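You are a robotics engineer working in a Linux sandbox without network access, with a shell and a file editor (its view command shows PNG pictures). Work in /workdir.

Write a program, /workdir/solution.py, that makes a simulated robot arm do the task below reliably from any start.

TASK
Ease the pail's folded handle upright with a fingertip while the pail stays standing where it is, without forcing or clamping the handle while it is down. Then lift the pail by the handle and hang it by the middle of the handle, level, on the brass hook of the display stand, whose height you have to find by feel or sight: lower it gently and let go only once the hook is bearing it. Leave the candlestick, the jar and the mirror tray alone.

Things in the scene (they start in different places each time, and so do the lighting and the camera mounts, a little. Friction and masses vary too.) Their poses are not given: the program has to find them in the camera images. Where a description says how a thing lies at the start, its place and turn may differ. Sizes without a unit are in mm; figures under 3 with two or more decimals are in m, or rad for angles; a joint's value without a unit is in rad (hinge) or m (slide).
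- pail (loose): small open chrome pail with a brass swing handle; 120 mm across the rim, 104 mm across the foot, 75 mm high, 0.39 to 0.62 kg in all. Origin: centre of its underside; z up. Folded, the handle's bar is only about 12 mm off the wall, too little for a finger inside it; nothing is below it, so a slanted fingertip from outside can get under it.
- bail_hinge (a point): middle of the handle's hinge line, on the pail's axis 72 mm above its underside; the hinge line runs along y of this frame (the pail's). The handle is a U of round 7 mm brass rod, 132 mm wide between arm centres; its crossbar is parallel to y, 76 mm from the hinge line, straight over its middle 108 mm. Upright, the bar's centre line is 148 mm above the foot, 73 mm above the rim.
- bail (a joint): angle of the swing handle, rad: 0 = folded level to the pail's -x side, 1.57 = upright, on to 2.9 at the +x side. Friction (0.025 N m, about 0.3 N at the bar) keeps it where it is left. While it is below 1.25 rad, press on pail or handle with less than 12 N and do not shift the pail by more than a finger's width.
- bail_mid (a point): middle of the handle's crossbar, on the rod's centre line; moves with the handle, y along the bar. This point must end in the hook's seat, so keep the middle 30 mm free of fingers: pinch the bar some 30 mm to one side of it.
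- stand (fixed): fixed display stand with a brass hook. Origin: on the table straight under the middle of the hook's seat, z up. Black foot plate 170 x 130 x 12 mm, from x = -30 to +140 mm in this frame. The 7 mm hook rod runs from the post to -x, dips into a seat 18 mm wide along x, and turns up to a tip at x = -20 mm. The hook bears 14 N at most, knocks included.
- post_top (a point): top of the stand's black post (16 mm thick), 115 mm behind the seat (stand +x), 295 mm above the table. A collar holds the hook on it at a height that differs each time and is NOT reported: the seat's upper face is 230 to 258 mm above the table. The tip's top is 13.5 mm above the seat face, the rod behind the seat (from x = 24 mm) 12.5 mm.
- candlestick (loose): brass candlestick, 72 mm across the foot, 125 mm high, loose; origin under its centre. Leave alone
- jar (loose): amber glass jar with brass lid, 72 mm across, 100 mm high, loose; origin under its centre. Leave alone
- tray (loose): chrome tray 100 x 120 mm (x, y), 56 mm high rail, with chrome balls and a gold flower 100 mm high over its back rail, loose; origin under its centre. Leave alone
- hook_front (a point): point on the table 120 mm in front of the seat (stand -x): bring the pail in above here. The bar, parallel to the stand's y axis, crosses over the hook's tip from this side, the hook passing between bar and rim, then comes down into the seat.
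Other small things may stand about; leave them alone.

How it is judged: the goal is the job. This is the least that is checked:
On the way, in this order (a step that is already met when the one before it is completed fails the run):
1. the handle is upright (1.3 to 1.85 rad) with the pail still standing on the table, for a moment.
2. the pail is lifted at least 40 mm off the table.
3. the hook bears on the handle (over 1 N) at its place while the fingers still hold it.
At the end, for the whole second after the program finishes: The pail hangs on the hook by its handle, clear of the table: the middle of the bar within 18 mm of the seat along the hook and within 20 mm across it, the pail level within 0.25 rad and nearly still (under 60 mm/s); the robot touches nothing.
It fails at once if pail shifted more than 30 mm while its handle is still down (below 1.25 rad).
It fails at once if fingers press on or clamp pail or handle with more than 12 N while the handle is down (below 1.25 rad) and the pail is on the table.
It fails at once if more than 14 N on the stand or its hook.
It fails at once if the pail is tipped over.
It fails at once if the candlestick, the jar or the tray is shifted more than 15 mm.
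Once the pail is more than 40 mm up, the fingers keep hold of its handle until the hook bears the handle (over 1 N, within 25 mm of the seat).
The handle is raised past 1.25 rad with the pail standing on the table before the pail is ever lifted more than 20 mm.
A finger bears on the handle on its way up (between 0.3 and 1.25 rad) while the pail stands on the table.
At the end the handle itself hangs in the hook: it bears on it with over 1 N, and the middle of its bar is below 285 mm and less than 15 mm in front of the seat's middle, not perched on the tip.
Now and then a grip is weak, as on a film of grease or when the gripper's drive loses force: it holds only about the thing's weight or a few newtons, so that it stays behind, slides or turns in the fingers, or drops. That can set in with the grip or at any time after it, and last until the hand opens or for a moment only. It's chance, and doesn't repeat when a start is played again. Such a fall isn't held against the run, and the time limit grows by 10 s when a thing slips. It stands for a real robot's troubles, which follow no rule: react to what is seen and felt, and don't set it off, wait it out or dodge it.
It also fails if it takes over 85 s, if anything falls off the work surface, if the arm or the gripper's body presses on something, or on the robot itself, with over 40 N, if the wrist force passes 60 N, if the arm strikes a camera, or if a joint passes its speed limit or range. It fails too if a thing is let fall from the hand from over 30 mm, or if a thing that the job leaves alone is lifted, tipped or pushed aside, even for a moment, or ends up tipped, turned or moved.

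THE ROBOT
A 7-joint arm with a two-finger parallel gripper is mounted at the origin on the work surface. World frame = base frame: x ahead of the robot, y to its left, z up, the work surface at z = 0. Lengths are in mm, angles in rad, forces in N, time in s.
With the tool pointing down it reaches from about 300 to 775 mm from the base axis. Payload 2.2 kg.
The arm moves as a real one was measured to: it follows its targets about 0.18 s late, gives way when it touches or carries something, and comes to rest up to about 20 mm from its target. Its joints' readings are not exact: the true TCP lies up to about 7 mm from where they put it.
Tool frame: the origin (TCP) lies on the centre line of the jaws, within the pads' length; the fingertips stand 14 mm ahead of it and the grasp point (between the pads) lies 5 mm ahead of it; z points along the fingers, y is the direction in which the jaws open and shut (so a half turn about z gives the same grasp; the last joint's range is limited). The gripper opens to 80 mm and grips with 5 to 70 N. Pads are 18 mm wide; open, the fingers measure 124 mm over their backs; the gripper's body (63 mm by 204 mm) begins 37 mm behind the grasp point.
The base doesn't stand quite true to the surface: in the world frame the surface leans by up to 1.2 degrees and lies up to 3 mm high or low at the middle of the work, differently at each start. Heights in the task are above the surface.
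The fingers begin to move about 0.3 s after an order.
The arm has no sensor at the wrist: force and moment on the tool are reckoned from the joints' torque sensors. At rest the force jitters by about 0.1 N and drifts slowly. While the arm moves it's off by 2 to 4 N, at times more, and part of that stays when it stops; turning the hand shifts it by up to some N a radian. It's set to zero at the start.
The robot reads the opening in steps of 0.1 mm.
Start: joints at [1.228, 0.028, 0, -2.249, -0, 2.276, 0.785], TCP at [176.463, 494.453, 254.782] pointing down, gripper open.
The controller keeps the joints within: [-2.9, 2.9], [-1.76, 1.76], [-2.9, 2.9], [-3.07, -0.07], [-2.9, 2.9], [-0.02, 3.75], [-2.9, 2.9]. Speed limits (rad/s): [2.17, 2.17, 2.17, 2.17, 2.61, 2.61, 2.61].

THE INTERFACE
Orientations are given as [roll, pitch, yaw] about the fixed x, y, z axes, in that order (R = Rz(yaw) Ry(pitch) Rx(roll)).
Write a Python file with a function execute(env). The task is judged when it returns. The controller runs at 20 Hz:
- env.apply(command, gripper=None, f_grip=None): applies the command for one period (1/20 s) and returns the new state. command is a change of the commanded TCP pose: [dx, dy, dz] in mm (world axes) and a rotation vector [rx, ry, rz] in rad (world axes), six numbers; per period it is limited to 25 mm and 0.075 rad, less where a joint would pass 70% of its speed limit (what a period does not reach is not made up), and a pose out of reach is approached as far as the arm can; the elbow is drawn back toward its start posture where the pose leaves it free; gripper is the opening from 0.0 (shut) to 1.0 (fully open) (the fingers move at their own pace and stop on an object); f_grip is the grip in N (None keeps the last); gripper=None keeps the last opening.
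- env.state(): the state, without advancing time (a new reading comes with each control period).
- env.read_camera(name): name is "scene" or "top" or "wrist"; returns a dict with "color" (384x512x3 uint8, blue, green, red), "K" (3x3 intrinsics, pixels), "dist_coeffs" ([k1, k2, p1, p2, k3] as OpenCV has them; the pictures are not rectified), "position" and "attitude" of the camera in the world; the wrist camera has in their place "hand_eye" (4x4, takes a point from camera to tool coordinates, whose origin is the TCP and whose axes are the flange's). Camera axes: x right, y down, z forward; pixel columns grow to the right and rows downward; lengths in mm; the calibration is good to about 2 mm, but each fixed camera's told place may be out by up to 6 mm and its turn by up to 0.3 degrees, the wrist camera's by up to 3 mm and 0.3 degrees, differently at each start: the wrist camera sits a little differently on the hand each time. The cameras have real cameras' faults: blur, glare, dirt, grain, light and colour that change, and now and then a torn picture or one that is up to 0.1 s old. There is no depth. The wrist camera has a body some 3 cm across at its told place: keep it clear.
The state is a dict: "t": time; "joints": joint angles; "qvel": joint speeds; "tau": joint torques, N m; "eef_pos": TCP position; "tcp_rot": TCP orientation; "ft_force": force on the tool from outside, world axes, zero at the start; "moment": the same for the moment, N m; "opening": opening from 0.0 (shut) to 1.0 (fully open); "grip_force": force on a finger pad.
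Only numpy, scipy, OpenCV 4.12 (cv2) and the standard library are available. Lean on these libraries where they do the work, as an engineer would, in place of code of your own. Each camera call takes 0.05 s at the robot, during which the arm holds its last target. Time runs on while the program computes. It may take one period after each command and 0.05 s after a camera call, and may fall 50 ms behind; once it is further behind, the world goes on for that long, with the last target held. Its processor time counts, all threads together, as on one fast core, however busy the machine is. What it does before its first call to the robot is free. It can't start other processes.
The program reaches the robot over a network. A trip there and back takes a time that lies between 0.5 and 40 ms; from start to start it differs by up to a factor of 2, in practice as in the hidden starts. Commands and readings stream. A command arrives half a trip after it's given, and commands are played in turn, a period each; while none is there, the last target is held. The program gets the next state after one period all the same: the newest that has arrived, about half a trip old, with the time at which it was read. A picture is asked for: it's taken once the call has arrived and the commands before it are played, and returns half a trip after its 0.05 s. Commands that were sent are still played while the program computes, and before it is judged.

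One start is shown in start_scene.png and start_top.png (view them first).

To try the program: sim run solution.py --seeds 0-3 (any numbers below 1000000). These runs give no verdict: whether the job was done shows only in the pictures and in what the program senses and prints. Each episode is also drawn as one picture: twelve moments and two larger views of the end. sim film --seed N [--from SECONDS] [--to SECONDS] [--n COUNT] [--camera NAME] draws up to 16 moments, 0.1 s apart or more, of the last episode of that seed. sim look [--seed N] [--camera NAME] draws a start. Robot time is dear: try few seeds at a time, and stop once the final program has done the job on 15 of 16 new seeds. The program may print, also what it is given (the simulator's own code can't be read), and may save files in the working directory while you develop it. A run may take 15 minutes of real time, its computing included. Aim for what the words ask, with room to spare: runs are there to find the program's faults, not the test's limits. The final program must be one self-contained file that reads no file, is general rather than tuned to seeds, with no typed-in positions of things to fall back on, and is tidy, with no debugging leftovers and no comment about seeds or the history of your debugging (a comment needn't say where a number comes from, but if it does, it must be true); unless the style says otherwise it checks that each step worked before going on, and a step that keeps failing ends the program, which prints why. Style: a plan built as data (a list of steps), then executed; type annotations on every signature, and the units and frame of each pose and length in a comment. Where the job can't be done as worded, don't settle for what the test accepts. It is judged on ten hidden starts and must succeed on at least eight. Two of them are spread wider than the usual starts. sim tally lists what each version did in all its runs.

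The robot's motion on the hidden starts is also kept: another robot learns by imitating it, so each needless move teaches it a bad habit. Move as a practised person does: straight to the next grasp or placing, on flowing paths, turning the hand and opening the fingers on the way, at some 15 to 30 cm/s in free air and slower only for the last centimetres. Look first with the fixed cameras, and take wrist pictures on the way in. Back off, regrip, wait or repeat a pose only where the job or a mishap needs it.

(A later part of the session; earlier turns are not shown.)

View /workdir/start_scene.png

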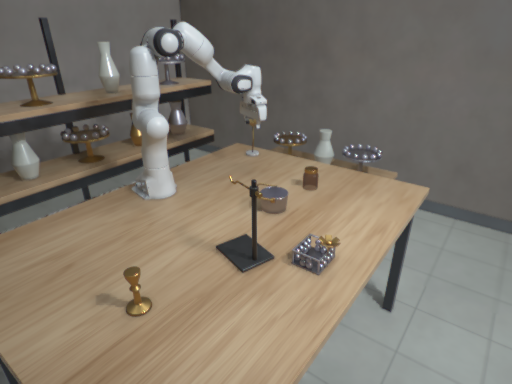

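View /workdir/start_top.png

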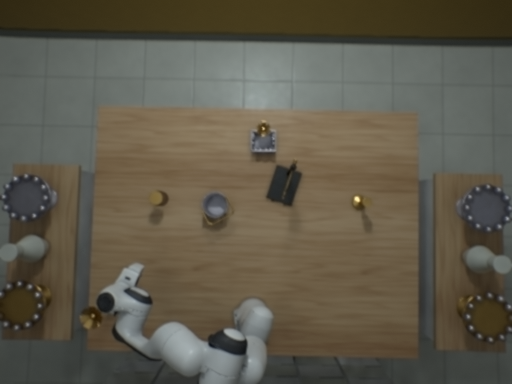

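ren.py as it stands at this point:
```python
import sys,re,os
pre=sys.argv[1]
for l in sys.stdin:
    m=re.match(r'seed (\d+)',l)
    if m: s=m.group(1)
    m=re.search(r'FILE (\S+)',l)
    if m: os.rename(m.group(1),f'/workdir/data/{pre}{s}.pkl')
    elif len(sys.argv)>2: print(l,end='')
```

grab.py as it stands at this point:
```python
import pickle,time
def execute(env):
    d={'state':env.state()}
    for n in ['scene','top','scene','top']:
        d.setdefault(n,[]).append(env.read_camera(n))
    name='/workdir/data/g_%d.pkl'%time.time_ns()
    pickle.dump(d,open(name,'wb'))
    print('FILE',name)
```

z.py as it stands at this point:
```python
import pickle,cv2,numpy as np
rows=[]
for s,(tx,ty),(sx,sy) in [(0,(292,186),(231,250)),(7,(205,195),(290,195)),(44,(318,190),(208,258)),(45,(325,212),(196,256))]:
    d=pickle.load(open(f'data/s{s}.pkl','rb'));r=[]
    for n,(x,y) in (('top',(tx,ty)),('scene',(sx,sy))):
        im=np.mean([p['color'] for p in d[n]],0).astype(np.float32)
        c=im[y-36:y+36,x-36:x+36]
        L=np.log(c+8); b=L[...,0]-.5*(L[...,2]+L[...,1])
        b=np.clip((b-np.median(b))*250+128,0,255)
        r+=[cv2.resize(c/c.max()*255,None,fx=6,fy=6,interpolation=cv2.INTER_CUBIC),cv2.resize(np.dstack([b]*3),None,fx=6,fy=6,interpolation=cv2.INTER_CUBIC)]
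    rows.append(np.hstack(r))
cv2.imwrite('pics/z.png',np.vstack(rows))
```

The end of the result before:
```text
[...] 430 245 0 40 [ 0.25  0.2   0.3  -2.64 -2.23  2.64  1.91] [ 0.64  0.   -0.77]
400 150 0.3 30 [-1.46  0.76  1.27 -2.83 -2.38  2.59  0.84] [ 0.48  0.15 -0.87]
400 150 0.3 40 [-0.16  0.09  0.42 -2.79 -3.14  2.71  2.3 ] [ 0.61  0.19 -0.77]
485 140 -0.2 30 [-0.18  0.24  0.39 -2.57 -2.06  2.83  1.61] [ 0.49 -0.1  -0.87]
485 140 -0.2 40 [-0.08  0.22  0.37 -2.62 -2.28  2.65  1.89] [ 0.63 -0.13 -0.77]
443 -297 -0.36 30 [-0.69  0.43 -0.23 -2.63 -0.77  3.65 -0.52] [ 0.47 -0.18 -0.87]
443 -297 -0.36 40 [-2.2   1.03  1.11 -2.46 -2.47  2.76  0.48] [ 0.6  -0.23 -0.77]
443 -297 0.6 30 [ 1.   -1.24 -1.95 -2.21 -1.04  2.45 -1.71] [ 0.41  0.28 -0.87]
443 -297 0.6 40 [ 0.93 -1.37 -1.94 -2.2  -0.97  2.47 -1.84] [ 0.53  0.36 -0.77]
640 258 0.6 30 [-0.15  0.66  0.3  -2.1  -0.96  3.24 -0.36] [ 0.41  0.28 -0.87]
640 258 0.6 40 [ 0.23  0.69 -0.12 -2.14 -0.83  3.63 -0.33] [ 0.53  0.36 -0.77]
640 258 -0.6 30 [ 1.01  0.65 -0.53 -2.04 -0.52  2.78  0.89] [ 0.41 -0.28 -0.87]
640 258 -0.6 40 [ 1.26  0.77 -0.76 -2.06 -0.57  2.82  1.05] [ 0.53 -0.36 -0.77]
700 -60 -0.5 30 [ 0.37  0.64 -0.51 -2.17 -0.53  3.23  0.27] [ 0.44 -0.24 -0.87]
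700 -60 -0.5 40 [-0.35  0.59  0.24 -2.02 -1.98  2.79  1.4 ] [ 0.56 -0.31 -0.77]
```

```bash
cd /workdir; cat > ex_tail.py <<'E'
import pickle,time
from scipy.interpolate import CubicSpline
from scipy.spatial.transform import Slerp
def hand(yaw,t): return Rot.from_euler('z',yaw)*Rot.from_euler('y',-t)*Rot.from_euler('xyz',[np.pi,0,np.pi/2])
def execute(env):
    log=[];pics=[]
    d={n:[env.read_camera(n) for _ in range(2)] for n in('top','scene')}
    vs=[View(d[n]) for n in('top','scene')];p,_=find_pail(vs);st=find_stand(vs)[0]
    s=env.state();C=[s['eef_pos'].copy(),Rot.from_euler('xyz',s['tcp_rot'])]
    def step(P,R,g=None):
        s=env.apply(np.r_[P-C[0],(R*C[1].inv()).as_rotvec()],g);C[:]=P,R;log.append((P,R.as_quat(),s));return s
    def go(pts,R,T,g=None,wait=16):
        pts=np.vstack([C[0],*pts]);u=np.r_[0,np.cumsum(np.linalg.norm(np.diff(pts,axis=0),axis=1))];sp=CubicSpline(u/u[-1],pts)
        sl=Slerp([0,1],Rot.concatenate([C[1],R]))
        for t in np.linspace(0,1,int(T*20))[1:]:
            a=t*t*(3-2*t);step(sp(a),sl(a),g)
        for _ in range(wait):s=step(*C)
        pics.append((env.read_camera('wrist'),s))
    for _ in range(3):step(*C)
    pics.append((env.read_camera('wrist'),env.state()))
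    W=lambda q,v:np.array([q[0],q[1],0])+Rot.from_euler('z',q[3]).apply(v)
    go([[350,(494+p[1])/2,250],W(p,[-95,-30,190])],hand(p[3],.6),3.5,.5)
    go([W(p,[-85,-30,145])],hand(p[3],.6),1)
    go([W(p,[-30,-30,185])],hand(p[3],.4),1.5,.1)
    go([W(st,[-130,-30,290])],hand(st[3],.4),2.5)
    go([W(st,[-60,-30,290])],hand(st[3],.4),1)
    go([W(st,[0,-30,290])],hand(st[3],.4),1)
    go([W(st,[0,-30,275])],hand(st[3],.4),1.5)
    name='/workdir/data/g_%d.pkl'%time.time_ns();pickle.dump(dict(log=log,pics=pics,p=p,st=st,**d),open(name,'wb'));print('FILE',name)
E
(sed '/^if __name__/,$d' vis.py; cat ex_tail.py) > ex.py; for s in 0-1 20-20; do sim run ex.py --seeds $s | python3 ren.py e v; done
cat > pl.py <<'E'
import pickle,cv2,numpy as np,sys
from scipy.spatial.transform import Rotation as Rot
np.set_printoptions(precision=2,suppress=True,linewidth=220,floatmode='fixed')
rows=[]
for s in (0,1,20):
    d=pickle.load(open(f'data/e{s}.pkl','rb'))
    im=[p['color'] for p,_ in d['pics']];rows+=[np.hstack(im[:4]),np.hstack(im[4:])]
    if s!=1:
      for P,Q,st in d['log'][::4]:
        print('%.2f'%st['t'],P.round(0),st['eef_pos']-P,(Rot.from_euler('xyz',st['tcp_rot'])*Rot.from_quat(Q).inv()).as_rotvec()*57.3,st['joints'],st['ft_force'],'%.2f'%st['opening'])
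cv2.imwrite('pics/z.png',np.vstack(rows))
E
python3 pl.py
```

View /workdir/pics/z.png

```text
seed 0: ran (19.64 s, 0.17 s of it while the program computed)
  peaks (forces smoothed over 0.04 s; joint_speed as a share of its limit): {'wrist_N': 1.58, 'joint_speed': 0.71}
  printed:
seed 1: ran (19.62 s, 0.18 s of it while the program computed)
  peaks (forces smoothed over 0.04 s; joint_speed as a share of its limit): {'wrist_N': 0.63, 'joint_speed': 0.71}
  printed:
seed 0 drawn, picture: /workdir/pics/film_50_0.png
seed 1 drawn, picture: /workdir/pics/film_50_1.png
2 run
seed 20: ran (19.57 s, 0.12 s of it while the program computed)
  peaks (forces smoothed over 0.04 s; joint_speed as a share of its limit): {'wrist_N': 0.56, 'joint_speed': 0.48}
  printed:
seed 20 drawn, picture: /workdir/pics/film_51_20.png
1 run
0.47 [176.00 494.00 251.00] [ 0.00 -0.00  0.00] [-0.00 -0.00 -0.00] [ 1.23  0.04  0.00 -2.25 -0.00  2.28  0.79] [-0.17 -0.46  0.09] 1.00
0.73 [177.00 492.00 251.00] [-0.85  1.75 -0.13] [ 0.02  0.08 -0.01] [ 1.23  0.04  0.00 -2.25  0.00  2.28  0.79] [-0.01 -0.43 -0.02] 1.00
0.93 [184.00 479.00 252.00] [-7.21 15.04 -1.16] [ 0.20  0.71 -0.13] [ 1.23  0.04 -0.00 -2.25 -0.00  2.28  0.79] [-0.05 -0.41 -0.11] 1.00
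1.13 [196.00 454.00 254.00] [-13.82  33.65  -5.66] [ 0.03  1.70 -0.80] [ 1.22  0.03 -0.01 -2.26 -0.01  2.28  0.79] [-0.93  2.05 -2.01] 0.83
1.33 [214.00 418.00 256.00] [-16.24  46.48  -8.13] [-0.41  2.24 -1.42] [ 1.20 -0.01 -0.03 -2.31 -0.04  2.28  0.78] [-1.20  0.94 -0.63] 0.58
1.53 [235.00 375.00 257.00] [-17.53  55.03  -6.27] [-0.43  2.59 -1.65] [ 1.17 -0.08 -0.05 -2.38 -0.09  2.29  0.75] [-3.18  0.75 -0.89] 0.50
1.73 [261.00 325.00 257.00] [-18.71  60.65  -4.10] [-0.42  2.87 -1.79] [ 1.12 -0.16 -0.08 -2.48 -0.15  2.30  0.71] [ 0.70  1.05 -1.65] 0.50
1.93 [289.00 270.00 257.00] [-19.39  63.82  -2.17] [-0.40  3.14 -1.90] [ 1.05 -0.26 -0.11 -2.57 -0.24  2.32  0.66] [-1.01  1.48 -0.06] 0.50
2.13 [319.00 211.00 254.00] [-19.78  64.58  -0.02] [-0.30  3.37 -1.99] [ 0.95 -0.34 -0.16 -2.67 -0.33  2.36  0.59] [ 0.12  1.92 -2.05] 0.50
2.33 [350.00 151.00 250.00] [-20.52  63.29   2.29] [-0.05  3.52 -2.01] [ 0.83 -0.41 -0.21 -2.74 -0.44  2.41  0.50] [-0.50  0.80 -2.70] 0.50
2.53 [381.00  92.00 244.00] [-21.94  60.66   4.54] [ 0.32  3.49 -1.95] [ 0.69 -0.45 -0.27 -2.80 -0.55  2.50  0.40] [-2.31  0.73 -0.18] 0.50
2.73 [412.00  33.00 237.00] [-25.48  57.48   9.07] [ 0.94  3.11 -1.78] [ 0.56 -0.45 -0.35 -2.83 -0.66  2.61  0.29] [-0.34 -0.61 -1.74] 0.50
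2.93 [442.00 -21.00 228.00] [-31.85  55.07  13.93] [ 1.88  2.53 -1.54] [ 0.44 -0.41 -0.43 -2.83 -0.75  2.75  0.19] [ 0.87  1.83 -0.14] 0.50
3.13 [469.00 -71.00 219.00] [-36.72  53.49  14.39] [ 2.71  2.32 -1.39] [ 0.34 -0.31 -0.50 -2.80 -0.78  2.90  0.08] [-0.86 -1.61 -0.66] 0.50
3.33 [ 494.00 -115.00  210.00] [-34.60  48.76  14.43] [ 2.62  2.06 -1.07] [ 0.30 -0.18 -0.57 -2.74 -0.73  3.05 -0.07] [-0.83  1.29 -0.59] 0.50
3.53 [ 514.00 -151.00  201.00] [-33.29  45.03  11.76] [ 2.62  2.52 -1.32] [ 0.35 -0.06 -0.65 -2.70 -0.43  3.16 -0.38] [-1.20  0.63 -2.22] 0.50
3.73 [ 528.00 -178.00  195.00] [-35.90  61.76  14.82] [ 2.61  3.42 -1.21] [ 0.42 -0.01 -0.67 -2.68 -0.06  3.18 -0.68] [-0.38  1.51 -2.96] 0.50
3.93 [ 537.00 -193.00  191.00] [-37.97  70.69  20.83] [ 2.80  3.53 -1.01] [ 0.42  0.01 -0.60 -2.65  0.30  3.18 -0.99] [-2.73  1.96 -0.71] 0.50
4.13 [ 539.00 -197.00  190.00] [-34.57  65.65  21.75] [ 2.42  3.01 -0.63] [ 0.29  0.04 -0.44 -2.60  0.60  3.18 -1.26] [ 0.03 -0.38 -0.83] 0.50
4.33 [ 539.00 -197.00  190.00] [-31.03  59.79  18.85] [ 2.02  3.12 -0.63] [ 0.20  0.06 -0.35 -2.58  0.65  3.18 -1.31] [-1.31  0.44 -2.86] 0.50
4.53 [ 539.00 -197.00  190.00] [-30.57  60.68  17.57] [ 2.13  3.22 -0.55] [ 0.16  0.06 -0.31 -2.58  0.65  3.18 -1.31] [-1.14 -0.29 -0.86] 0.50
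4.73 [ 539.00 -197.00  190.00] [-30.49  61.00  17.19] [ 2.18  3.25 -0.45] [ 0.13  0.06 -0.28 -2.58  0.65  3.18 -1.31] [-1.82  0.21 -0.92] 0.50
4.99 [ 539.00 -197.00  190.00] [-30.22  59.80  17.59] [1.80 3.37 0.16] [ 0.09  0.06 -0.24 -2.58  0.63  3.18 -1.31] [-2.15  0.47 -2.05] 0.50
5.19 [ 541.00 -197.00  182.00] [-31.65  60.19  24.75] [1.78 3.37 0.29] [ 0.05  0.06 -0.21 -2.58  0.62  3.18 -1.31] [-2.67 -1.03  0.05] 0.50
5.39 [ 544.00 -198.00  169.00] [-34.88  62.24  33.09] [ 2.21  3.15 -0.35] [-0.05  0.08 -0.09 -2.57  0.69  3.20 -1.35] [-0.34  0.97 -0.19] 0.50
5.59 [ 547.00 -199.00  156.00] [-36.42  62.60  34.84] [ 2.05  3.18 -0.37] [-0.21  0.12  0.09 -2.55  0.80  3.23 -1.46] [-2.57  0.32 -0.67] 0.50
5.79 [ 549.00 -199.00  146.00] [-35.08  61.59  29.35] [ 1.97  3.36 -0.43] [-0.37  0.17  0.26 -2.53  0.83  3.27 -1.50] [-0.54  1.39 -1.91] 0.50
5.99 [ 549.00 -199.00  145.00] [-33.14  60.18  19.79] [ 1.97  3.52 -0.46] [-0.46  0.21  0.34 -2.52  0.81  3.30 -1.50] [-0.93  1.69 -0.66] 0.50
6.19 [ 549.00 -199.00  145.00] [-30.99  59.03  17.41] [1.55 3.61 0.36] [-0.47  0.23  0.35 -2.52  0.77  3.31 -1.48] [-0.40  0.34 -1.75] 0.50
6.39 [ 549.00 -199.00  145.00] [-27.48  60.45  19.25] [1.62 3.30 0.56] [-0.48  0.23  0.35 -2.52  0.72  3.31 -1.44] [-0.12  0.19 -1.09] 0.50
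6.59 [ 549.00 -199.00  145.00] [-24.59  61.26  20.42] [1.73 3.07 0.62] [-0.48  0.23  0.35 -2.52  0.67  3.31 -1.40] [-1.59  0.96 -0.59] 0.50
6.86 [ 550.00 -200.00  146.00] [-23.75  60.04  19.71] [1.73 2.86 0.54] [-0.48  0.23  0.33 -2.52  0.62  3.31 -1.35] [-2.35  2.21 -2.11] 0.50
7.06 [ 555.00 -201.00  149.00] [-28.94  58.21  15.66] [1.18 1.84 0.33] [-0.46  0.23  0.31 -2.52  0.59  3.31 -1.32] [-2.48  0.99 -1.32] 0.50
7.26 [ 564.00 -203.00  156.00] [-36.92  58.88   6.19] [0.39 1.19 0.15] [-0.33  0.23  0.17 -2.51  0.55  3.28 -1.28] [-0.70  1.12 -2.67] 0.33
7.46 [ 574.00 -206.00  164.00] [-37.52  62.40   1.97] [0.26 0.72 0.37] [-0.16  0.23 -0.02 -2.48  0.46  3.20 -1.18] [-0.57 -0.03 -2.46] 0.12
7.66 [ 585.00 -209.00  172.00] [-36.88  62.96   3.39] [0.36 0.44 0.42] [-0.07  0.22 -0.14 -2.44  0.35  3.11 -1.08] [-0.17  0.92 -1.34] 0.10
7.86 [ 594.00 -211.00  179.00] [-36.16  61.22   5.58] [0.56 0.58 0.35] [-0.04  0.22 -0.19 -2.39  0.27  3.01 -1.01] [0.47 0.03 0.06] 0.10
8.06 [ 601.00 -213.00  184.00] [-33.81  60.27   9.29] [0.88 1.04 0.35] [-0.03  0.22 -0.21 -2.34  0.22  2.93 -0.97] [ 0.22  1.00 -1.00] 0.10
8.26 [ 602.00 -213.00  185.00] [-29.17  61.20  14.49] [1.24 1.77 0.42] [-0.03  0.22 -0.21 -2.31  0.20  2.88 -0.95] [-1.95  0.06 -0.43] 0.10
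8.46 [ 602.00 -213.00  185.00] [-27.42  60.63  16.59] [1.23 2.07 0.40] [-0.04  0.22 -0.21 -2.30  0.19  2.86 -0.94] [-1.66  0.11 -0.05] 0.10
8.66 [ 602.00 -213.00  185.00] [-27.88  59.14  16.34] [1.15 2.15 0.33] [-0.05  0.22 -0.20 -2.30  0.18  2.86 -0.93] [-1.77  0.29 -0.83] 0.10
8.86 [ 602.00 -213.00  185.00] [-27.95  59.07  16.01] [1.16 2.20 0.33] [-0.06  0.22 -0.19 -2.30  0.17  2.86 -0.93] [-1.26  0.74 -0.56] 0.10
9.12 [ 602.00 -213.00  185.00] [-27.78  58.85  15.50] [1.19 2.25 0.31] [-0.08  0.22 -0.17 -2.30  0.16  2.86 -0.92] [-2.30 -0.32 -0.77] 0.10
9.32 [ 598.00 -204.00  188.00] [-23.50  50.46  12.37] [ 1.16  2.29 -0.22] [-0.09  0.22 -0.16 -2.30  0.15  2.86 -0.92] [-1.82  0.34  0.33] 0.10
9.52 [ 589.00 -185.00  194.00] [-12.75  38.13   6.41] [ 1.01  2.35 -0.95] [-0.09  0.22 -0.15 -2.30  0.14  2.86 -0.90] [-0.77 -0.87 -2.16] 0.10
9.72 [ 576.00 -157.00  203.00] [-1.92 27.23  1.93] [ 0.93  2.38 -1.58] [-0.09  0.19 -0.13 -2.32  0.10  2.86 -0.87] [-0.74 -0.46 -2.26] 0.10
9.92 [ 561.00 -124.00  214.00] [ 3.22 21.00  0.41] [ 0.94  2.45 -2.01] [-0.07  0.13 -0.10 -2.37  0.06  2.86 -0.83] [-0.56 -0.63  1.31] 0.10
10.12 [544.00 -87.00 226.00] [ 5.74 19.38  0.26] [ 1.04  2.55 -2.21] [-0.05  0.06 -0.07 -2.43  0.03  2.84 -0.78] [ 0.23  0.97 -2.91] 0.10
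10.32 [526.00 -47.00 239.00] [ 6.44 19.40  0.33] [ 1.15  2.71 -2.29] [-0.02 -0.02 -0.04 -2.49 -0.00  2.82 -0.73] [-2.39 -0.30 -0.46] 0.10
10.52 [508.00  -9.00 252.00] [ 5.69 21.19  0.98] [ 1.25  2.89 -2.21] [ 0.01 -0.10  0.01 -2.54 -0.02  2.79 -0.69] [-2.78  0.44 -2.20] 0.10
10.72 [491.00  28.00 264.00] [ 3.54 24.83  2.35] [ 1.26  3.06 -1.98] [ 0.05 -0.18  0.06 -2.58 -0.02  2.75 -0.65] [-3.62 -0.16  1.83] 0.10
10.92 [476.00  60.00 274.00] [ 0.22 29.75  4.34] [ 1.08  3.16 -1.59] [ 0.09 -0.24  0.10 -2.61 -0.02  2.71 -0.61] [-2.89  1.21 -2.41] 0.10
11.12 [464.00  86.00 283.00] [-3.92 36.01  6.86] [ 0.80  3.17 -1.08] [ 0.13 -0.29  0.13 -2.62 -0.02  2.68 -0.58] [-4.54 -0.18 -1.94] 0.10
11.32 [456.00 102.00 288.00] [-8.65 43.99  9.91] [ 0.59  3.14 -0.47] [ 0.17 -0.32  0.16 -2.63 -0.02  2.65 -0.55] [-2.52 -0.27 -1.65] 0.10
11.52 [453.00 109.00 290.00] [-14.04  53.92  13.43] [0.51 3.10 0.25] [ 0.20 -0.34  0.17 -2.63 -0.02  2.63 -0.53] [-3.36  0.74 -0.70] 0.10
11.72 [453.00 109.00 290.00] [-17.10  59.60  15.43] [0.55 3.09 0.65] [ 0.21 -0.35  0.17 -2.63 -0.02  2.63 -0.52] [-2.31  0.27 -0.64] 0.10
11.92 [453.00 109.00 290.00] [-17.35  59.89  15.29] [0.56 3.12 0.64] [ 0.21 -0.35  0.17 -2.63 -0.02  2.62 -0.52] [-1.66  0.00 -1.16] 0.10
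12.12 [453.00 109.00 290.00] [-17.72  60.63  15.22] [0.64 3.15 0.62] [ 0.21 -0.35  0.17 -2.63 -0.02  2.62 -0.52] [-2.00 -0.10 -1.28] 0.10
12.32 [453.00 109.00 290.00] [-17.91  60.93  15.29] [0.75 3.18 0.60] [ 0.22 -0.35  0.16 -2.63 -0.02  2.62 -0.52] [-2.99  0.63 -1.56] 0.10
12.58 [461.00 110.00 290.00] [-25.83  59.74  15.40] [0.75 3.17 0.58] [ 0.23 -0.35  0.16 -2.63 -0.03  2.62 -0.51] [-2.56  1.00 -1.29] 0.10
12.78 [480.00 112.00 290.00] [-43.40  55.35  15.80] [0.58 3.06 0.52] [ 0.23 -0.35  0.15 -2.63 -0.03  2.62 -0.51] [-2.21  1.96 -1.13] 0.10
12.98 [502.00 115.00 290.00] [-54.93  52.37  19.13] [0.54 2.73 0.51] [ 0.23 -0.32  0.14 -2.60 -0.05  2.62 -0.51] [-3.64 -0.20 -1.21] 0.10
13.18 [518.00 117.00 290.00] [-52.00  53.21  19.84] [0.63 2.78 0.47] [ 0.23 -0.26  0.13 -2.54 -0.06  2.62 -0.51] [-4.09  0.38  0.15] 0.10
13.38 [523.00 117.00 290.00] [-38.26  55.37  17.64] [0.71 3.03 0.38] [ 0.23 -0.20  0.12 -2.48 -0.07  2.62 -0.51] [-3.85  0.85 -1.45] 0.10
13.58 [523.00 117.00 290.00] [-30.02  56.36  15.68] [0.72 3.20 0.31] [ 0.23 -0.18  0.11 -2.46 -0.07  2.62 -0.51] [-3.15 -0.11 -0.94] 0.10
13.78 [523.00 117.00 290.00] [-29.14  56.46  15.88] [0.70 3.17 0.35] [ 0.23 -0.17  0.11 -2.46 -0.07  2.62 -0.51] [-2.76 -0.39 -1.56] 0.10
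13.98 [523.00 117.00 290.00] [-29.19  56.70  15.97] [0.70 3.16 0.42] [ 0.24 -0.17  0.11 -2.46 -0.07  2.62 -0.51] [-4.05  0.27 -0.68] 0.10
14.25 [523.00 117.00 290.00] [-29.63  56.57  16.03] [0.69 3.15 0.48] [ 0.24 -0.17  0.10 -2.46 -0.08  2.62 -0.51] [-4.19  0.49 -0.49] 0.10
14.45 [533.00 119.00 290.00] [-38.85  55.28  16.49] [0.69 3.09 0.50] [ 0.25 -0.17  0.10 -2.45 -0.08  2.62 -0.51] [-4.36 -0.38 -0.85] 0.10
14.65 [550.00 121.00 290.00] [-49.11  53.74  18.39] [0.77 2.84 0.44] [ 0.25 -0.16  0.09 -2.43 -0.08  2.62 -0.51] [-3.44  0.70 -2.98] 0.10
14.85 [568.00 123.00 290.00] [-51.35  53.41  18.95] [0.95 2.62 0.24] [ 0.25 -0.11  0.09 -2.39 -0.08  2.62 -0.51] [-3.70  0.04 -1.50] 0.10
15.05 [581.00 124.00 290.00] [-44.99  54.54  17.78] [ 1.14  2.55 -0.01] [ 0.25 -0.06  0.08 -2.33 -0.09  2.62 -0.51] [-4.28 -1.20  0.76] 0.10
15.25 [582.00 125.00 290.00] [-33.18  56.52  16.26] [ 1.22  2.65 -0.20] [ 0.25 -0.02  0.07 -2.28 -0.09  2.62 -0.51] [-2.91  0.07 -0.79] 0.10
15.45 [582.00 125.00 290.00] [-28.89  57.67  15.53] [ 1.23  2.73 -0.23] [ 0.25 -0.01  0.07 -2.27 -0.09  2.61 -0.51] [-4.16 -0.03 -1.97] 0.10
15.65 [582.00 125.00 290.00] [-28.73  58.11  15.89] [ 1.23  2.73 -0.19] [ 0.26 -0.00  0.06 -2.27 -0.09  2.61 -0.51] [-3.32 -0.67 -2.10] 0.10
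15.85 [582.00 125.00 290.00] [-28.73  58.13  15.91] [ 1.23  2.73 -0.19] [ 0.26 -0.00  0.06 -2.27 -0.09  2.61 -0.51] [-3.41 -0.32 -1.85] 0.10
16.12 [582.00 125.00 290.00] [-28.71  58.09  16.12] [ 1.23  2.73 -0.19] [ 0.27 -0.00  0.06 -2.27 -0.09  2.61 -0.51] [-3.38  0.17 -1.94] 0.10
16.32 [582.00 125.00 288.00] [-28.71  58.08  17.57] [ 1.23  2.73 -0.19] [ 0.27 -0.00  0.05 -2.27 -0.09  2.61 -0.51] [-3.72  0.16 -1.69] 0.10
16.52 [582.00 125.00 286.00] [-28.71  58.01  19.61] [ 1.19  2.76 -0.17] [ 0.27 -0.00  0.05 -2.27 -0.09  2.61 -0.51] [-2.82  0.16 -2.01] 0.10
16.72 [582.00 125.00 283.00] [-28.76  57.86  20.52] [ 1.10  2.94 -0.15] [ 0.27 -0.00  0.05 -2.27 -0.09  2.61 -0.51] [-4.44  1.49 -2.50] 0.10
16.92 [582.00 125.00 280.00] [-28.86  57.67  20.64] [ 0.97  3.20 -0.13] [ 0.28  0.00  0.05 -2.27 -0.09  2.61 -0.51] [-2.14 -0.62 -0.95] 0.10
17.12 [582.00 125.00 277.00] [-28.97  57.48  20.42] [ 0.84  3.46 -0.11] [ 0.28  0.01  0.04 -2.27 -0.09  2.61 -0.51] [-3.14  0.48  0.56] 0.10
17.32 [582.00 125.00 275.00] [-29.08  57.31  19.73] [ 0.74  3.68 -0.08] [ 0.28  0.01  0.04 -2.27 -0.09  2.61 -0.51] [-3.90 -0.29 -1.09] 0.10
17.52 [582.00 125.00 275.00] [-29.16  57.21  18.53] [ 0.66  3.82 -0.07] [ 0.28  0.02  0.04 -2.27 -0.09  2.61 -0.51] [-4.39 -3.03 -2.27] 0.10
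17.72 [582.00 125.00 275.00] [-29.18  57.18  18.05] [ 0.64  3.87 -0.07] [ 0.28  0.02  0.04 -2.27 -0.09  2.61 -0.51] [-5.29 -1.91 -3.43] 0.10
17.92 [582.00 125.00 275.00] [-29.19  57.20  18.05] [ 0.64  3.87 -0.07] [ 0.29  0.02  0.04 -2.27 -0.09  2.61 -0.51] [-5.32 -1.83 -3.39] 0.10
18.12 [582.00 125.00 275.00] [-29.18  57.19  18.05] [ 0.64  3.87 -0.07] [ 0.29  0.02  0.03 -2.27 -0.09  2.61 -0.51] [-5.05 -1.74 -3.14] 0.10
0.41 [176.00 494.00 251.00] [-0.00  0.00 -0.00] [-0.00  0.00  0.00] [ 1.23  0.04  0.00 -2.25  0.00  2.28  0.79] [0.07 0.05 0.11] 1.00
0.67 [177.00 493.00 251.00] [-1.08  0.64 -0.18] [ 0.02  0.08 -0.02] [ 1.23  0.04  0.00 -2.25  0.00  2.28  0.79] [0.02 0.03 0.13] 1.00
0.87 [186.00 488.00 252.00] [-9.09  5.56 -1.48] [ 0.19  0.71 -0.18] [ 1.23  0.04 -0.00 -2.25 -0.00  2.28  0.79] [ 0.15 -0.26  0.98] 1.00
1.07 [201.00 479.00 255.00] [-17.88  12.87  -3.66] [ 0.40  1.57 -0.79] [ 1.22  0.04 -0.01 -2.25 -0.01  2.28  0.79] [-2.02  1.97 -1.14] 0.81
1.27 [221.00 465.00 257.00] [-20.87  20.09  -6.10] [ 0.39  1.96 -1.44] [ 1.21  0.04 -0.02 -2.25 -0.04  2.28  0.78] [-2.00  1.05  0.92] 0.57
1.47 [244.00 447.00 259.00] [-21.35  26.16  -7.35] [ 0.26  2.36 -1.69] [ 1.19  0.03 -0.04 -2.25 -0.08  2.28  0.76] [-0.83  2.14  0.47] 0.50
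1.67 [269.00 426.00 261.00] [-21.36  29.39  -5.95] [ 0.06  2.72 -1.86] [ 1.16  0.01 -0.06 -2.27 -0.13  2.28  0.74] [ 0.27  1.20 -0.02] 0.50
1.87 [293.00 401.00 260.00] [-20.14  32.31  -3.81] [ 0.13  2.91 -1.98] [ 1.12 -0.02 -0.08 -2.30 -0.19  2.30  0.72] [-1.47  0.94  0.52] 0.50
2.07 [316.00 373.00 258.00] [-17.65  34.82  -2.14] [ 0.20  3.02 -2.07] [ 1.08 -0.04 -0.10 -2.34 -0.26  2.33  0.70] [-1.61  1.95  0.80] 0.50
2.27 [337.00 343.00 254.00] [-14.18  36.77  -0.43] [ 0.25  3.06 -2.13] [ 1.04 -0.07 -0.12 -2.39 -0.34  2.37  0.69] [0.10 1.21 1.93] 0.50
2.47 [354.00 311.00 248.00] [-10.14  37.86   1.32] [ 0.28  3.04 -2.14] [ 0.98 -0.10 -0.13 -2.45 -0.43  2.42  0.69] [-2.54  0.65  0.69] 0.50
2.67 [367.00 279.00 241.00] [-5.83 37.77  2.89] [ 0.21  3.05 -1.78] [ 0.92 -0.13 -0.14 -2.51 -0.54  2.48  0.69] [-2.32  3.89 -0.76] 0.50
2.87 [377.00 247.00 231.00] [-1.36 36.08  4.26] [-0.08  3.14 -0.87] [ 0.84 -0.15 -0.15 -2.57 -0.65  2.55  0.69] [-0.41  1.32 -0.79] 0.50
3.07 [384.00 216.00 221.00] [ 2.39 33.11  5.16] [-0.32  3.05 -0.27] [ 0.76 -0.17 -0.15 -2.63 -0.78  2.62  0.71] [-2.02  1.88  2.65] 0.50
3.27 [387.00 189.00 212.00] [ 4.53 29.33  4.89] [-0.36  2.81 -0.10] [ 0.67 -0.18 -0.15 -2.68 -0.93  2.70  0.77] [-1.28  0.01  1.16] 0.50
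3.47 [389.00 165.00 203.00] [ 5.81 23.87  3.76] [-0.32  2.54  0.01] [ 0.58 -0.19 -0.15 -2.72 -1.10  2.76  0.85] [-1.24  0.22 -0.49] 0.50
3.67 [389.00 147.00 195.00] [ 5.83 17.17  2.50] [-0.30  2.16  0.10] [ 0.50 -0.19 -0.15 -2.75 -1.27  2.81  0.94] [-1.59 -0.51  0.31] 0.50
3.87 [389.00 137.00 191.00] [ 4.77 10.13  1.25] [-0.35  1.60  0.17] [ 0.44 -0.19 -0.15 -2.76 -1.41  2.84  1.03] [-3.58  1.17  0.25] 0.50
4.07 [389.00 134.00 190.00] [ 3.73  2.79 -0.68] [-0.44  1.01  0.22] [ 0.40 -0.19 -0.14 -2.77 -1.49  2.86  1.09] [-0.76  0.39 -2.31] 0.50
4.27 [389.00 134.00 190.00] [ 3.41  0.99 -1.24] [-0.46  0.85  0.22] [ 0.39 -0.19 -0.13 -2.77 -1.51  2.86  1.10] [ 0.23  0.83 -0.58] 0.50
4.47 [389.00 134.00 190.00] [ 3.18  1.71 -1.18] [-0.49  0.80  0.29] [ 0.38 -0.19 -0.12 -2.77 -1.51  2.86  1.10] [-0.66  1.09  0.42] 0.50
4.67 [389.00 134.00 190.00] [ 3.21  1.73 -1.09] [-0.50  0.78  0.31] [ 0.37 -0.19 -0.11 -2.77 -1.51  2.86  1.10] [-0.75  0.59  0.16] 0.50
4.93 [389.00 134.00 190.00] [ 3.20  1.66 -0.63] [-0.50  0.75  0.33] [ 0.36 -0.19 -0.10 -2.77 -1.51  2.86  1.10] [-0.41  0.91  0.06] 0.50
5.13 [391.00 134.00 182.00] [1.48 1.83 6.64] [-0.49  0.62  0.32] [ 0.35 -0.19 -0.09 -2.77 -1.51  2.87  1.11] [-1.13  0.91  0.14] 0.50
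5.33 [393.00 133.00 169.00] [-3.35  0.41 15.85] [-0.50  0.04  0.33] [ 0.34 -0.18 -0.09 -2.77 -1.58  2.87  1.17] [-1.25  1.79  0.77] 0.50
5.53 [396.00 133.00 156.00] [-9.72 -2.16 17.00] [-0.58  0.00  0.20] [ 0.33 -0.15 -0.08 -2.76 -1.67  2.87  1.27] [-2.72  1.15  0.69] 0.50
5.73 [398.00 132.00 146.00] [-9.60 -2.55 12.90] [-0.59  0.04  0.14] [ 0.33 -0.09 -0.08 -2.74 -1.76  2.87  1.36] [-2.30 -0.13 -1.86] 0.50
5.93 [399.00 132.00 145.00] [-6.83 -2.06  3.98] [-0.58  0.31  0.08] [ 0.33 -0.05 -0.08 -2.71 -1.82  2.87  1.42] [-0.98  1.12 -0.86] 0.50
6.13 [399.00 132.00 145.00] [-5.05 -1.34  0.94] [-0.61  0.49  0.05] [ 0.33 -0.03 -0.08 -2.70 -1.82  2.87  1.43] [-0.70  0.85 -1.36] 0.50
6.33 [399.00 132.00 145.00] [-4.62 -1.16  1.17] [-0.61  0.44  0.07] [ 0.33 -0.03 -0.07 -2.70 -1.82  2.87  1.43] [-1.19  1.09  0.07] 0.50
6.53 [399.00 132.00 145.00] [-4.60 -1.19  1.18] [-0.62  0.44  0.07] [ 0.32 -0.03 -0.07 -2.70 -1.82  2.87  1.43] [-0.93  1.21  0.14] 0.50
6.80 [399.00 132.00 146.00] [-5.33 -1.05  0.64] [-0.65  0.28  0.07] [ 0.32 -0.03 -0.07 -2.70 -1.82  2.87  1.43] [-0.87  1.23  0.14] 0.50
7.00 [405.00 131.00 149.00] [-9.66 -0.02 -2.58] [-0.70 -0.82  0.02] [ 0.32 -0.03 -0.07 -2.70 -1.82  2.87  1.43] [-2.60  1.34  0.11] 0.50
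7.20 [413.00 129.00 156.00] [-13.98   1.97  -5.76] [-0.32 -1.93 -0.58] [ 0.30 -0.03 -0.07 -2.69 -1.77  2.89  1.38] [-2.32  0.64  0.00] 0.31
7.40 [424.00 127.00 164.00] [-15.52   3.97  -7.61] [-0.41 -2.08 -0.82] [ 0.28 -0.03 -0.07 -2.69 -1.62  2.92  1.22] [-1.47  1.41 -0.79] 0.11
7.60 [435.00 124.00 172.00] [-14.97   5.01  -8.84] [-0.42 -1.76 -0.92] [ 0.27 -0.03 -0.07 -2.68 -1.40  2.94  0.99] [ 0.77  0.08 -1.83] 0.10
7.80 [445.00 122.00 179.00] [-12.73   5.08  -9.41] [-0.27 -1.14 -0.92] [ 0.26 -0.03 -0.07 -2.68 -1.15  2.94  0.74] [0.23 2.56 0.53] 0.10
8.00 [451.00 121.00 184.00] [-8.76  3.63 -8.32] [ 0.29 -0.54 -0.76] [ 0.26 -0.03 -0.07 -2.67 -0.95  2.94  0.54] [-0.88  2.06  0.04] 0.10
8.20 [452.00 121.00 185.00] [-3.75  1.75 -5.55] [ 0.88  0.02 -0.54] [ 0.26 -0.03 -0.07 -2.67 -0.83  2.94  0.42] [-1.00  1.38  0.56] 0.10
8.40 [452.00 121.00 185.00] [-2.34  1.23 -4.67] [ 1.02  0.18 -0.44] [ 0.26 -0.03 -0.07 -2.67 -0.80  2.94  0.40] [-3.18  0.16 -0.48] 0.10
8.60 [452.00 121.00 185.00] [-2.50  1.96 -4.65] [ 1.05  0.19 -0.40] [ 0.26 -0.03 -0.07 -2.67 -0.80  2.94  0.40] [-2.68  0.69 -0.88] 0.10
8.80 [452.00 121.00 185.00] [-2.83  3.38 -4.61] [ 1.10  0.20 -0.32] [ 0.26 -0.03 -0.06 -2.67 -0.80  2.94  0.40] [-1.80  0.34 -0.61] 0.10
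9.06 [452.00 120.00 185.00] [-2.76  3.85 -4.73] [ 1.11  0.20 -0.37] [ 0.25 -0.03 -0.05 -2.67 -0.80  2.94  0.40] [-1.78 -0.72 -0.36] 0.10
9.26 [451.00 112.00 188.00] [-0.90 11.35 -7.58] [ 1.05  0.27 -1.07] [ 0.25 -0.03 -0.05 -2.67 -0.79  2.94  0.39] [-2.87  1.34  0.25] 0.10
9.46 [448.00  94.00 194.00] [  5.39  22.07 -12.19] [ 0.65  0.56 -2.01] [ 0.23 -0.04 -0.05 -2.67 -0.76  2.94  0.33] [-0.25  2.12 -0.13] 0.10
9.66 [443.00  68.00 203.00] [ 11.89  30.01 -15.16] [ 0.12  0.94 -2.89] [ 0.22 -0.06 -0.07 -2.68 -0.69  2.95  0.19] [-1.23  0.72 -1.06] 0.10
9.86 [438.00  37.00 214.00] [ 14.91  32.72 -16.61] [-0.10  1.11 -3.55] [ 0.22 -0.11 -0.13 -2.72 -0.58  2.96 -0.02] [-1.92  2.67  0.52] 0.10
10.06 [432.00   1.00 226.00] [ 16.44  30.82 -16.76] [-0.43  0.96 -4.10] [ 0.23 -0.17 -0.22 -2.77 -0.46  2.96 -0.26] [-1.71  0.32  0.03] 0.10
10.26 [425.00 -35.00 239.00] [ 17.19  30.83 -16.20] [-0.56  0.24 -4.32] [ 0.27 -0.24 -0.35 -2.80 -0.38  2.96 -0.49] [-1.95  0.26  0.87] 0.10
10.46 [419.00 -72.00 252.00] [ 15.83  28.75 -15.93] [-1.04  0.33 -4.53] [ 0.30 -0.31 -0.48 -2.81 -0.33  2.91 -0.70] [-2.41  2.11 -0.60] 0.10
10.66 [ 413.00 -106.00  264.00] [ 11.32  26.58 -16.06] [-1.13  0.56 -4.48] [ 0.30 -0.39 -0.58 -2.81 -0.30  2.84 -0.89] [-2.82  0.33 -0.68] 0.10
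10.86 [ 408.00 -137.00  274.00] [  6.27  26.69 -16.46] [-0.71  0.68 -3.96] [ 0.30 -0.45 -0.67 -2.80 -0.27  2.77 -1.06] [-2.31  0.23 -0.07] 0.10
11.06 [ 404.00 -161.00  283.00] [  5.00  24.16 -14.19] [-0.37  0.71 -3.26] [ 0.30 -0.49 -0.73 -2.77 -0.24  2.71 -1.20] [-5.04 -3.00  0.13] 0.10
11.26 [ 401.00 -177.00  288.00] [  3.58  16.85 -11.34] [-0.31  0.73 -2.55] [ 0.28 -0.50 -0.75 -2.73 -0.20  2.65 -1.33] [-4.42 -1.12  0.52] 0.10
11.46 [ 400.00 -182.00  290.00] [ 1.90  7.71 -7.65] [-0.23  0.70 -1.64] [ 0.26 -0.50 -0.76 -2.71 -0.16  2.62 -1.41] [-3.75 -0.61 -1.91] 0.10
11.66 [ 400.00 -182.00  290.00] [ 0.29  2.02 -5.15] [ 0.15  0.41 -1.06] [ 0.24 -0.50 -0.76 -2.70 -0.13  2.61 -1.46] [-3.29  2.11  0.09] 0.10
11.86 [ 400.00 -182.00  290.00] [-0.02  2.52 -2.34] [ 0.45  0.11 -0.86] [ 0.22 -0.50 -0.73 -2.70 -0.09  2.60 -1.49] [-4.08 -0.65 -0.15] 0.10
12.06 [ 400.00 -182.00  290.00] [-0.18  3.14  0.48] [ 0.62 -0.15 -0.78] [ 0.19 -0.50 -0.70 -2.70 -0.06  2.60 -1.51] [-4.91 -2.00 -0.95] 0.10
12.26 [ 400.00 -182.00  290.00] [-0.35  2.99  1.17] [ 0.63 -0.20 -0.78] [ 0.16 -0.50 -0.68 -2.70 -0.03  2.60 -1.53] [-4.70 -2.50 -0.51] 0.10
12.53 [ 408.00 -180.00  290.00] [-7.89  1.17  0.49] [ 0.60 -0.06 -0.77] [ 0.14 -0.48 -0.64 -2.70  0.00  2.60 -1.55] [-6.09 -2.02 -1.27] 0.10
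12.72 [ 426.00 -175.00  290.00] [-21.78   0.55   0.03] [ 1.11  0.01 -0.64] [ 0.13 -0.47 -0.62 -2.70  0.04  2.60 -1.57] [-5.41 -1.11  0.70] 0.10
12.93 [ 446.00 -168.00  290.00] [-29.37  -1.23   1.18] [ 1.32  0.24 -0.68] [ 0.13 -0.42 -0.59 -2.66  0.10  2.60 -1.58] [-4.02 -1.00 -0.08] 0.10
13.12 [ 462.00 -164.00  290.00] [-25.93  -0.53   1.34] [ 1.31  0.54 -0.66] [ 0.15 -0.36 -0.56 -2.62  0.16  2.60 -1.60] [-5.66 -0.61  0.34] 0.10
13.32 [ 467.00 -162.00  290.00] [-13.37   2.87  -0.20] [ 1.04  0.91 -0.61] [ 0.15 -0.30 -0.54 -2.57  0.20  2.60 -1.61] [-5.09  0.42 -0.14] 0.10
13.53 [ 467.00 -162.00  290.00] [-5.60  5.66 -1.82] [ 0.91  1.17 -0.47] [ 0.15 -0.27 -0.52 -2.55  0.22  2.60 -1.61] [-4.06  1.10  0.69] 0.10
13.72 [ 467.00 -162.00  290.00] [-4.92  5.37 -1.52] [ 0.86  1.09 -0.48] [ 0.13 -0.27 -0.50 -2.55  0.24  2.60 -1.62] [-3.64 -0.67  1.46] 0.10
13.93 [ 467.00 -162.00  290.00] [-5.09  4.41 -0.47] [ 0.82  0.90 -0.54] [ 0.11 -0.26 -0.48 -2.55  0.25  2.60 -1.63] [-4.15 -0.71 -0.47] 0.10
14.19 [ 467.00 -162.00  290.00] [-5.45  4.34 -0.45] [ 0.76  0.84 -0.56] [ 0.08 -0.26 -0.45 -2.55  0.26  2.60 -1.64] [-3.91 -0.59 -1.10] 0.10
14.39 [ 477.00 -159.00  290.00] [-14.23   2.17  -0.63] [ 0.78  0.83 -0.58] [ 0.07 -0.26 -0.43 -2.55  0.27  2.60 -1.65] [-4.00  0.14  0.63] 0.10
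14.59 [ 493.00 -154.00  290.00] [-23.41   0.61   0.63] [ 0.92  0.65 -0.59] [ 0.06 -0.24 -0.41 -2.53  0.29  2.60 -1.65] [-3.99 -2.43 -0.21] 0.10
14.79 [ 511.00 -149.00  290.00] [-25.26   1.05   1.37] [ 0.89  0.59 -0.49] [ 0.06 -0.20 -0.39 -2.49  0.32  2.60 -1.65] [-3.92  0.49 -0.08] 0.10
14.99 [ 523.00 -146.00  290.00] [-19.50   2.57   0.51] [ 0.66  0.65 -0.30] [ 0.06 -0.15 -0.36 -2.45  0.35  2.60 -1.65] [-2.18 -0.94 -0.76] 0.10
15.19 [ 524.00 -145.00  290.00] [-8.67  4.60 -1.13] [ 0.38  0.76 -0.18] [ 0.05 -0.11 -0.34 -2.41  0.36  2.60 -1.65] [-1.61 -2.05  1.61] 0.10
15.39 [ 524.00 -145.00  290.00] [-5.12  4.08 -2.18] [ 0.24  0.86 -0.28] [ 0.03 -0.10 -0.32 -2.40  0.37  2.60 -1.65] [-3.68 -0.93 -0.26] 0.10
15.59 [ 524.00 -145.00  290.00] [-5.15  3.22 -1.86] [ 0.22  0.83 -0.45] [ 0.01 -0.10 -0.30 -2.40  0.37  2.60 -1.65] [-5.09 -0.39  0.45] 0.10
15.79 [ 524.00 -145.00  290.00] [-5.11  3.24 -1.62] [ 0.22  0.81 -0.53] [-0.01 -0.10 -0.28 -2.40  0.37  2.60 -1.65] [-3.94  0.16  1.02] 0.10
16.06 [ 524.00 -145.00  290.00] [-5.03  3.36 -1.16] [ 0.22  0.78 -0.61] [-0.03 -0.10 -0.26 -2.40  0.37  2.60 -1.65] [-3.64 -0.18  1.73] 0.10
16.26 [ 524.00 -145.00  288.00] [-4.99  3.46  0.37] [ 0.25  0.77 -0.68] [-0.04 -0.09 -0.25 -2.40  0.38  2.60 -1.65] [-3.04 -0.18  0.91] 0.10
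16.46 [ 524.00 -145.00  286.00] [-4.99  3.63  1.83] [ 0.34  0.82 -0.71] [-0.05 -0.09 -0.24 -2.40  0.38  2.60 -1.65] [-3.77 -1.01  0.97] 0.10
16.66 [ 524.00 -145.00  283.00] [-5.10  3.77  2.47] [ 0.45  0.98 -0.66] [-0.06 -0.09 -0.23 -2.40  0.39  2.60 -1.66] [-3.74  0.16  1.06] 0.10
16.86 [ 524.00 -145.00  280.00] [-5.25  3.99  2.62] [ 0.60  1.18 -0.58] [-0.07 -0.08 -0.22 -2.40  0.40  2.60 -1.67] [-3.94 -1.63 -0.64] 0.10
17.06 [ 524.00 -145.00  277.00] [-5.22  4.10  2.47] [ 0.71  1.31 -0.51] [-0.08 -0.08 -0.21 -2.40  0.40  2.61 -1.67] [-2.90 -0.76  0.15] 0.10
17.26 [ 524.00 -145.00  275.00] [-4.79  4.01  1.79] [ 0.72  1.34 -0.50] [-0.09 -0.07 -0.20 -2.40  0.41  2.61 -1.68] [-3.66 -0.87  0.04] 0.10
17.46 [ 524.00 -145.00  275.00] [-4.49  3.95  0.49] [ 0.71  1.36 -0.50] [-0.10 -0.07 -0.19 -2.40  0.42  2.61 -1.68] [-4.24 -0.89 -0.30] 0.10
17.66 [ 524.00 -145.00  275.00] [-4.44  3.92 -0.03] [ 0.70  1.37 -0.50] [-0.11 -0.06 -0.18 -2.40  0.42  2.61 -1.68] [-4.27 -0.04 -0.03] 0.10
17.86 [ 524.00 -145.00  275.00] [-4.43  3.89  0.03] [ 0.70  1.36 -0.50] [-0.12 -0.06 -0.17 -2.40  0.42  2.61 -1.69] [-4.04 -0.13 -0.06] 0.10
18.06 [ 524.00 -145.00  275.00] [-4.42  3.88  0.07] [ 0.69  1.35 -0.50] [-0.13 -0.06 -0.16 -2.40  0.42  2.61 -1.69] [-4.05 -0.12 -0.15] 0.10
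```

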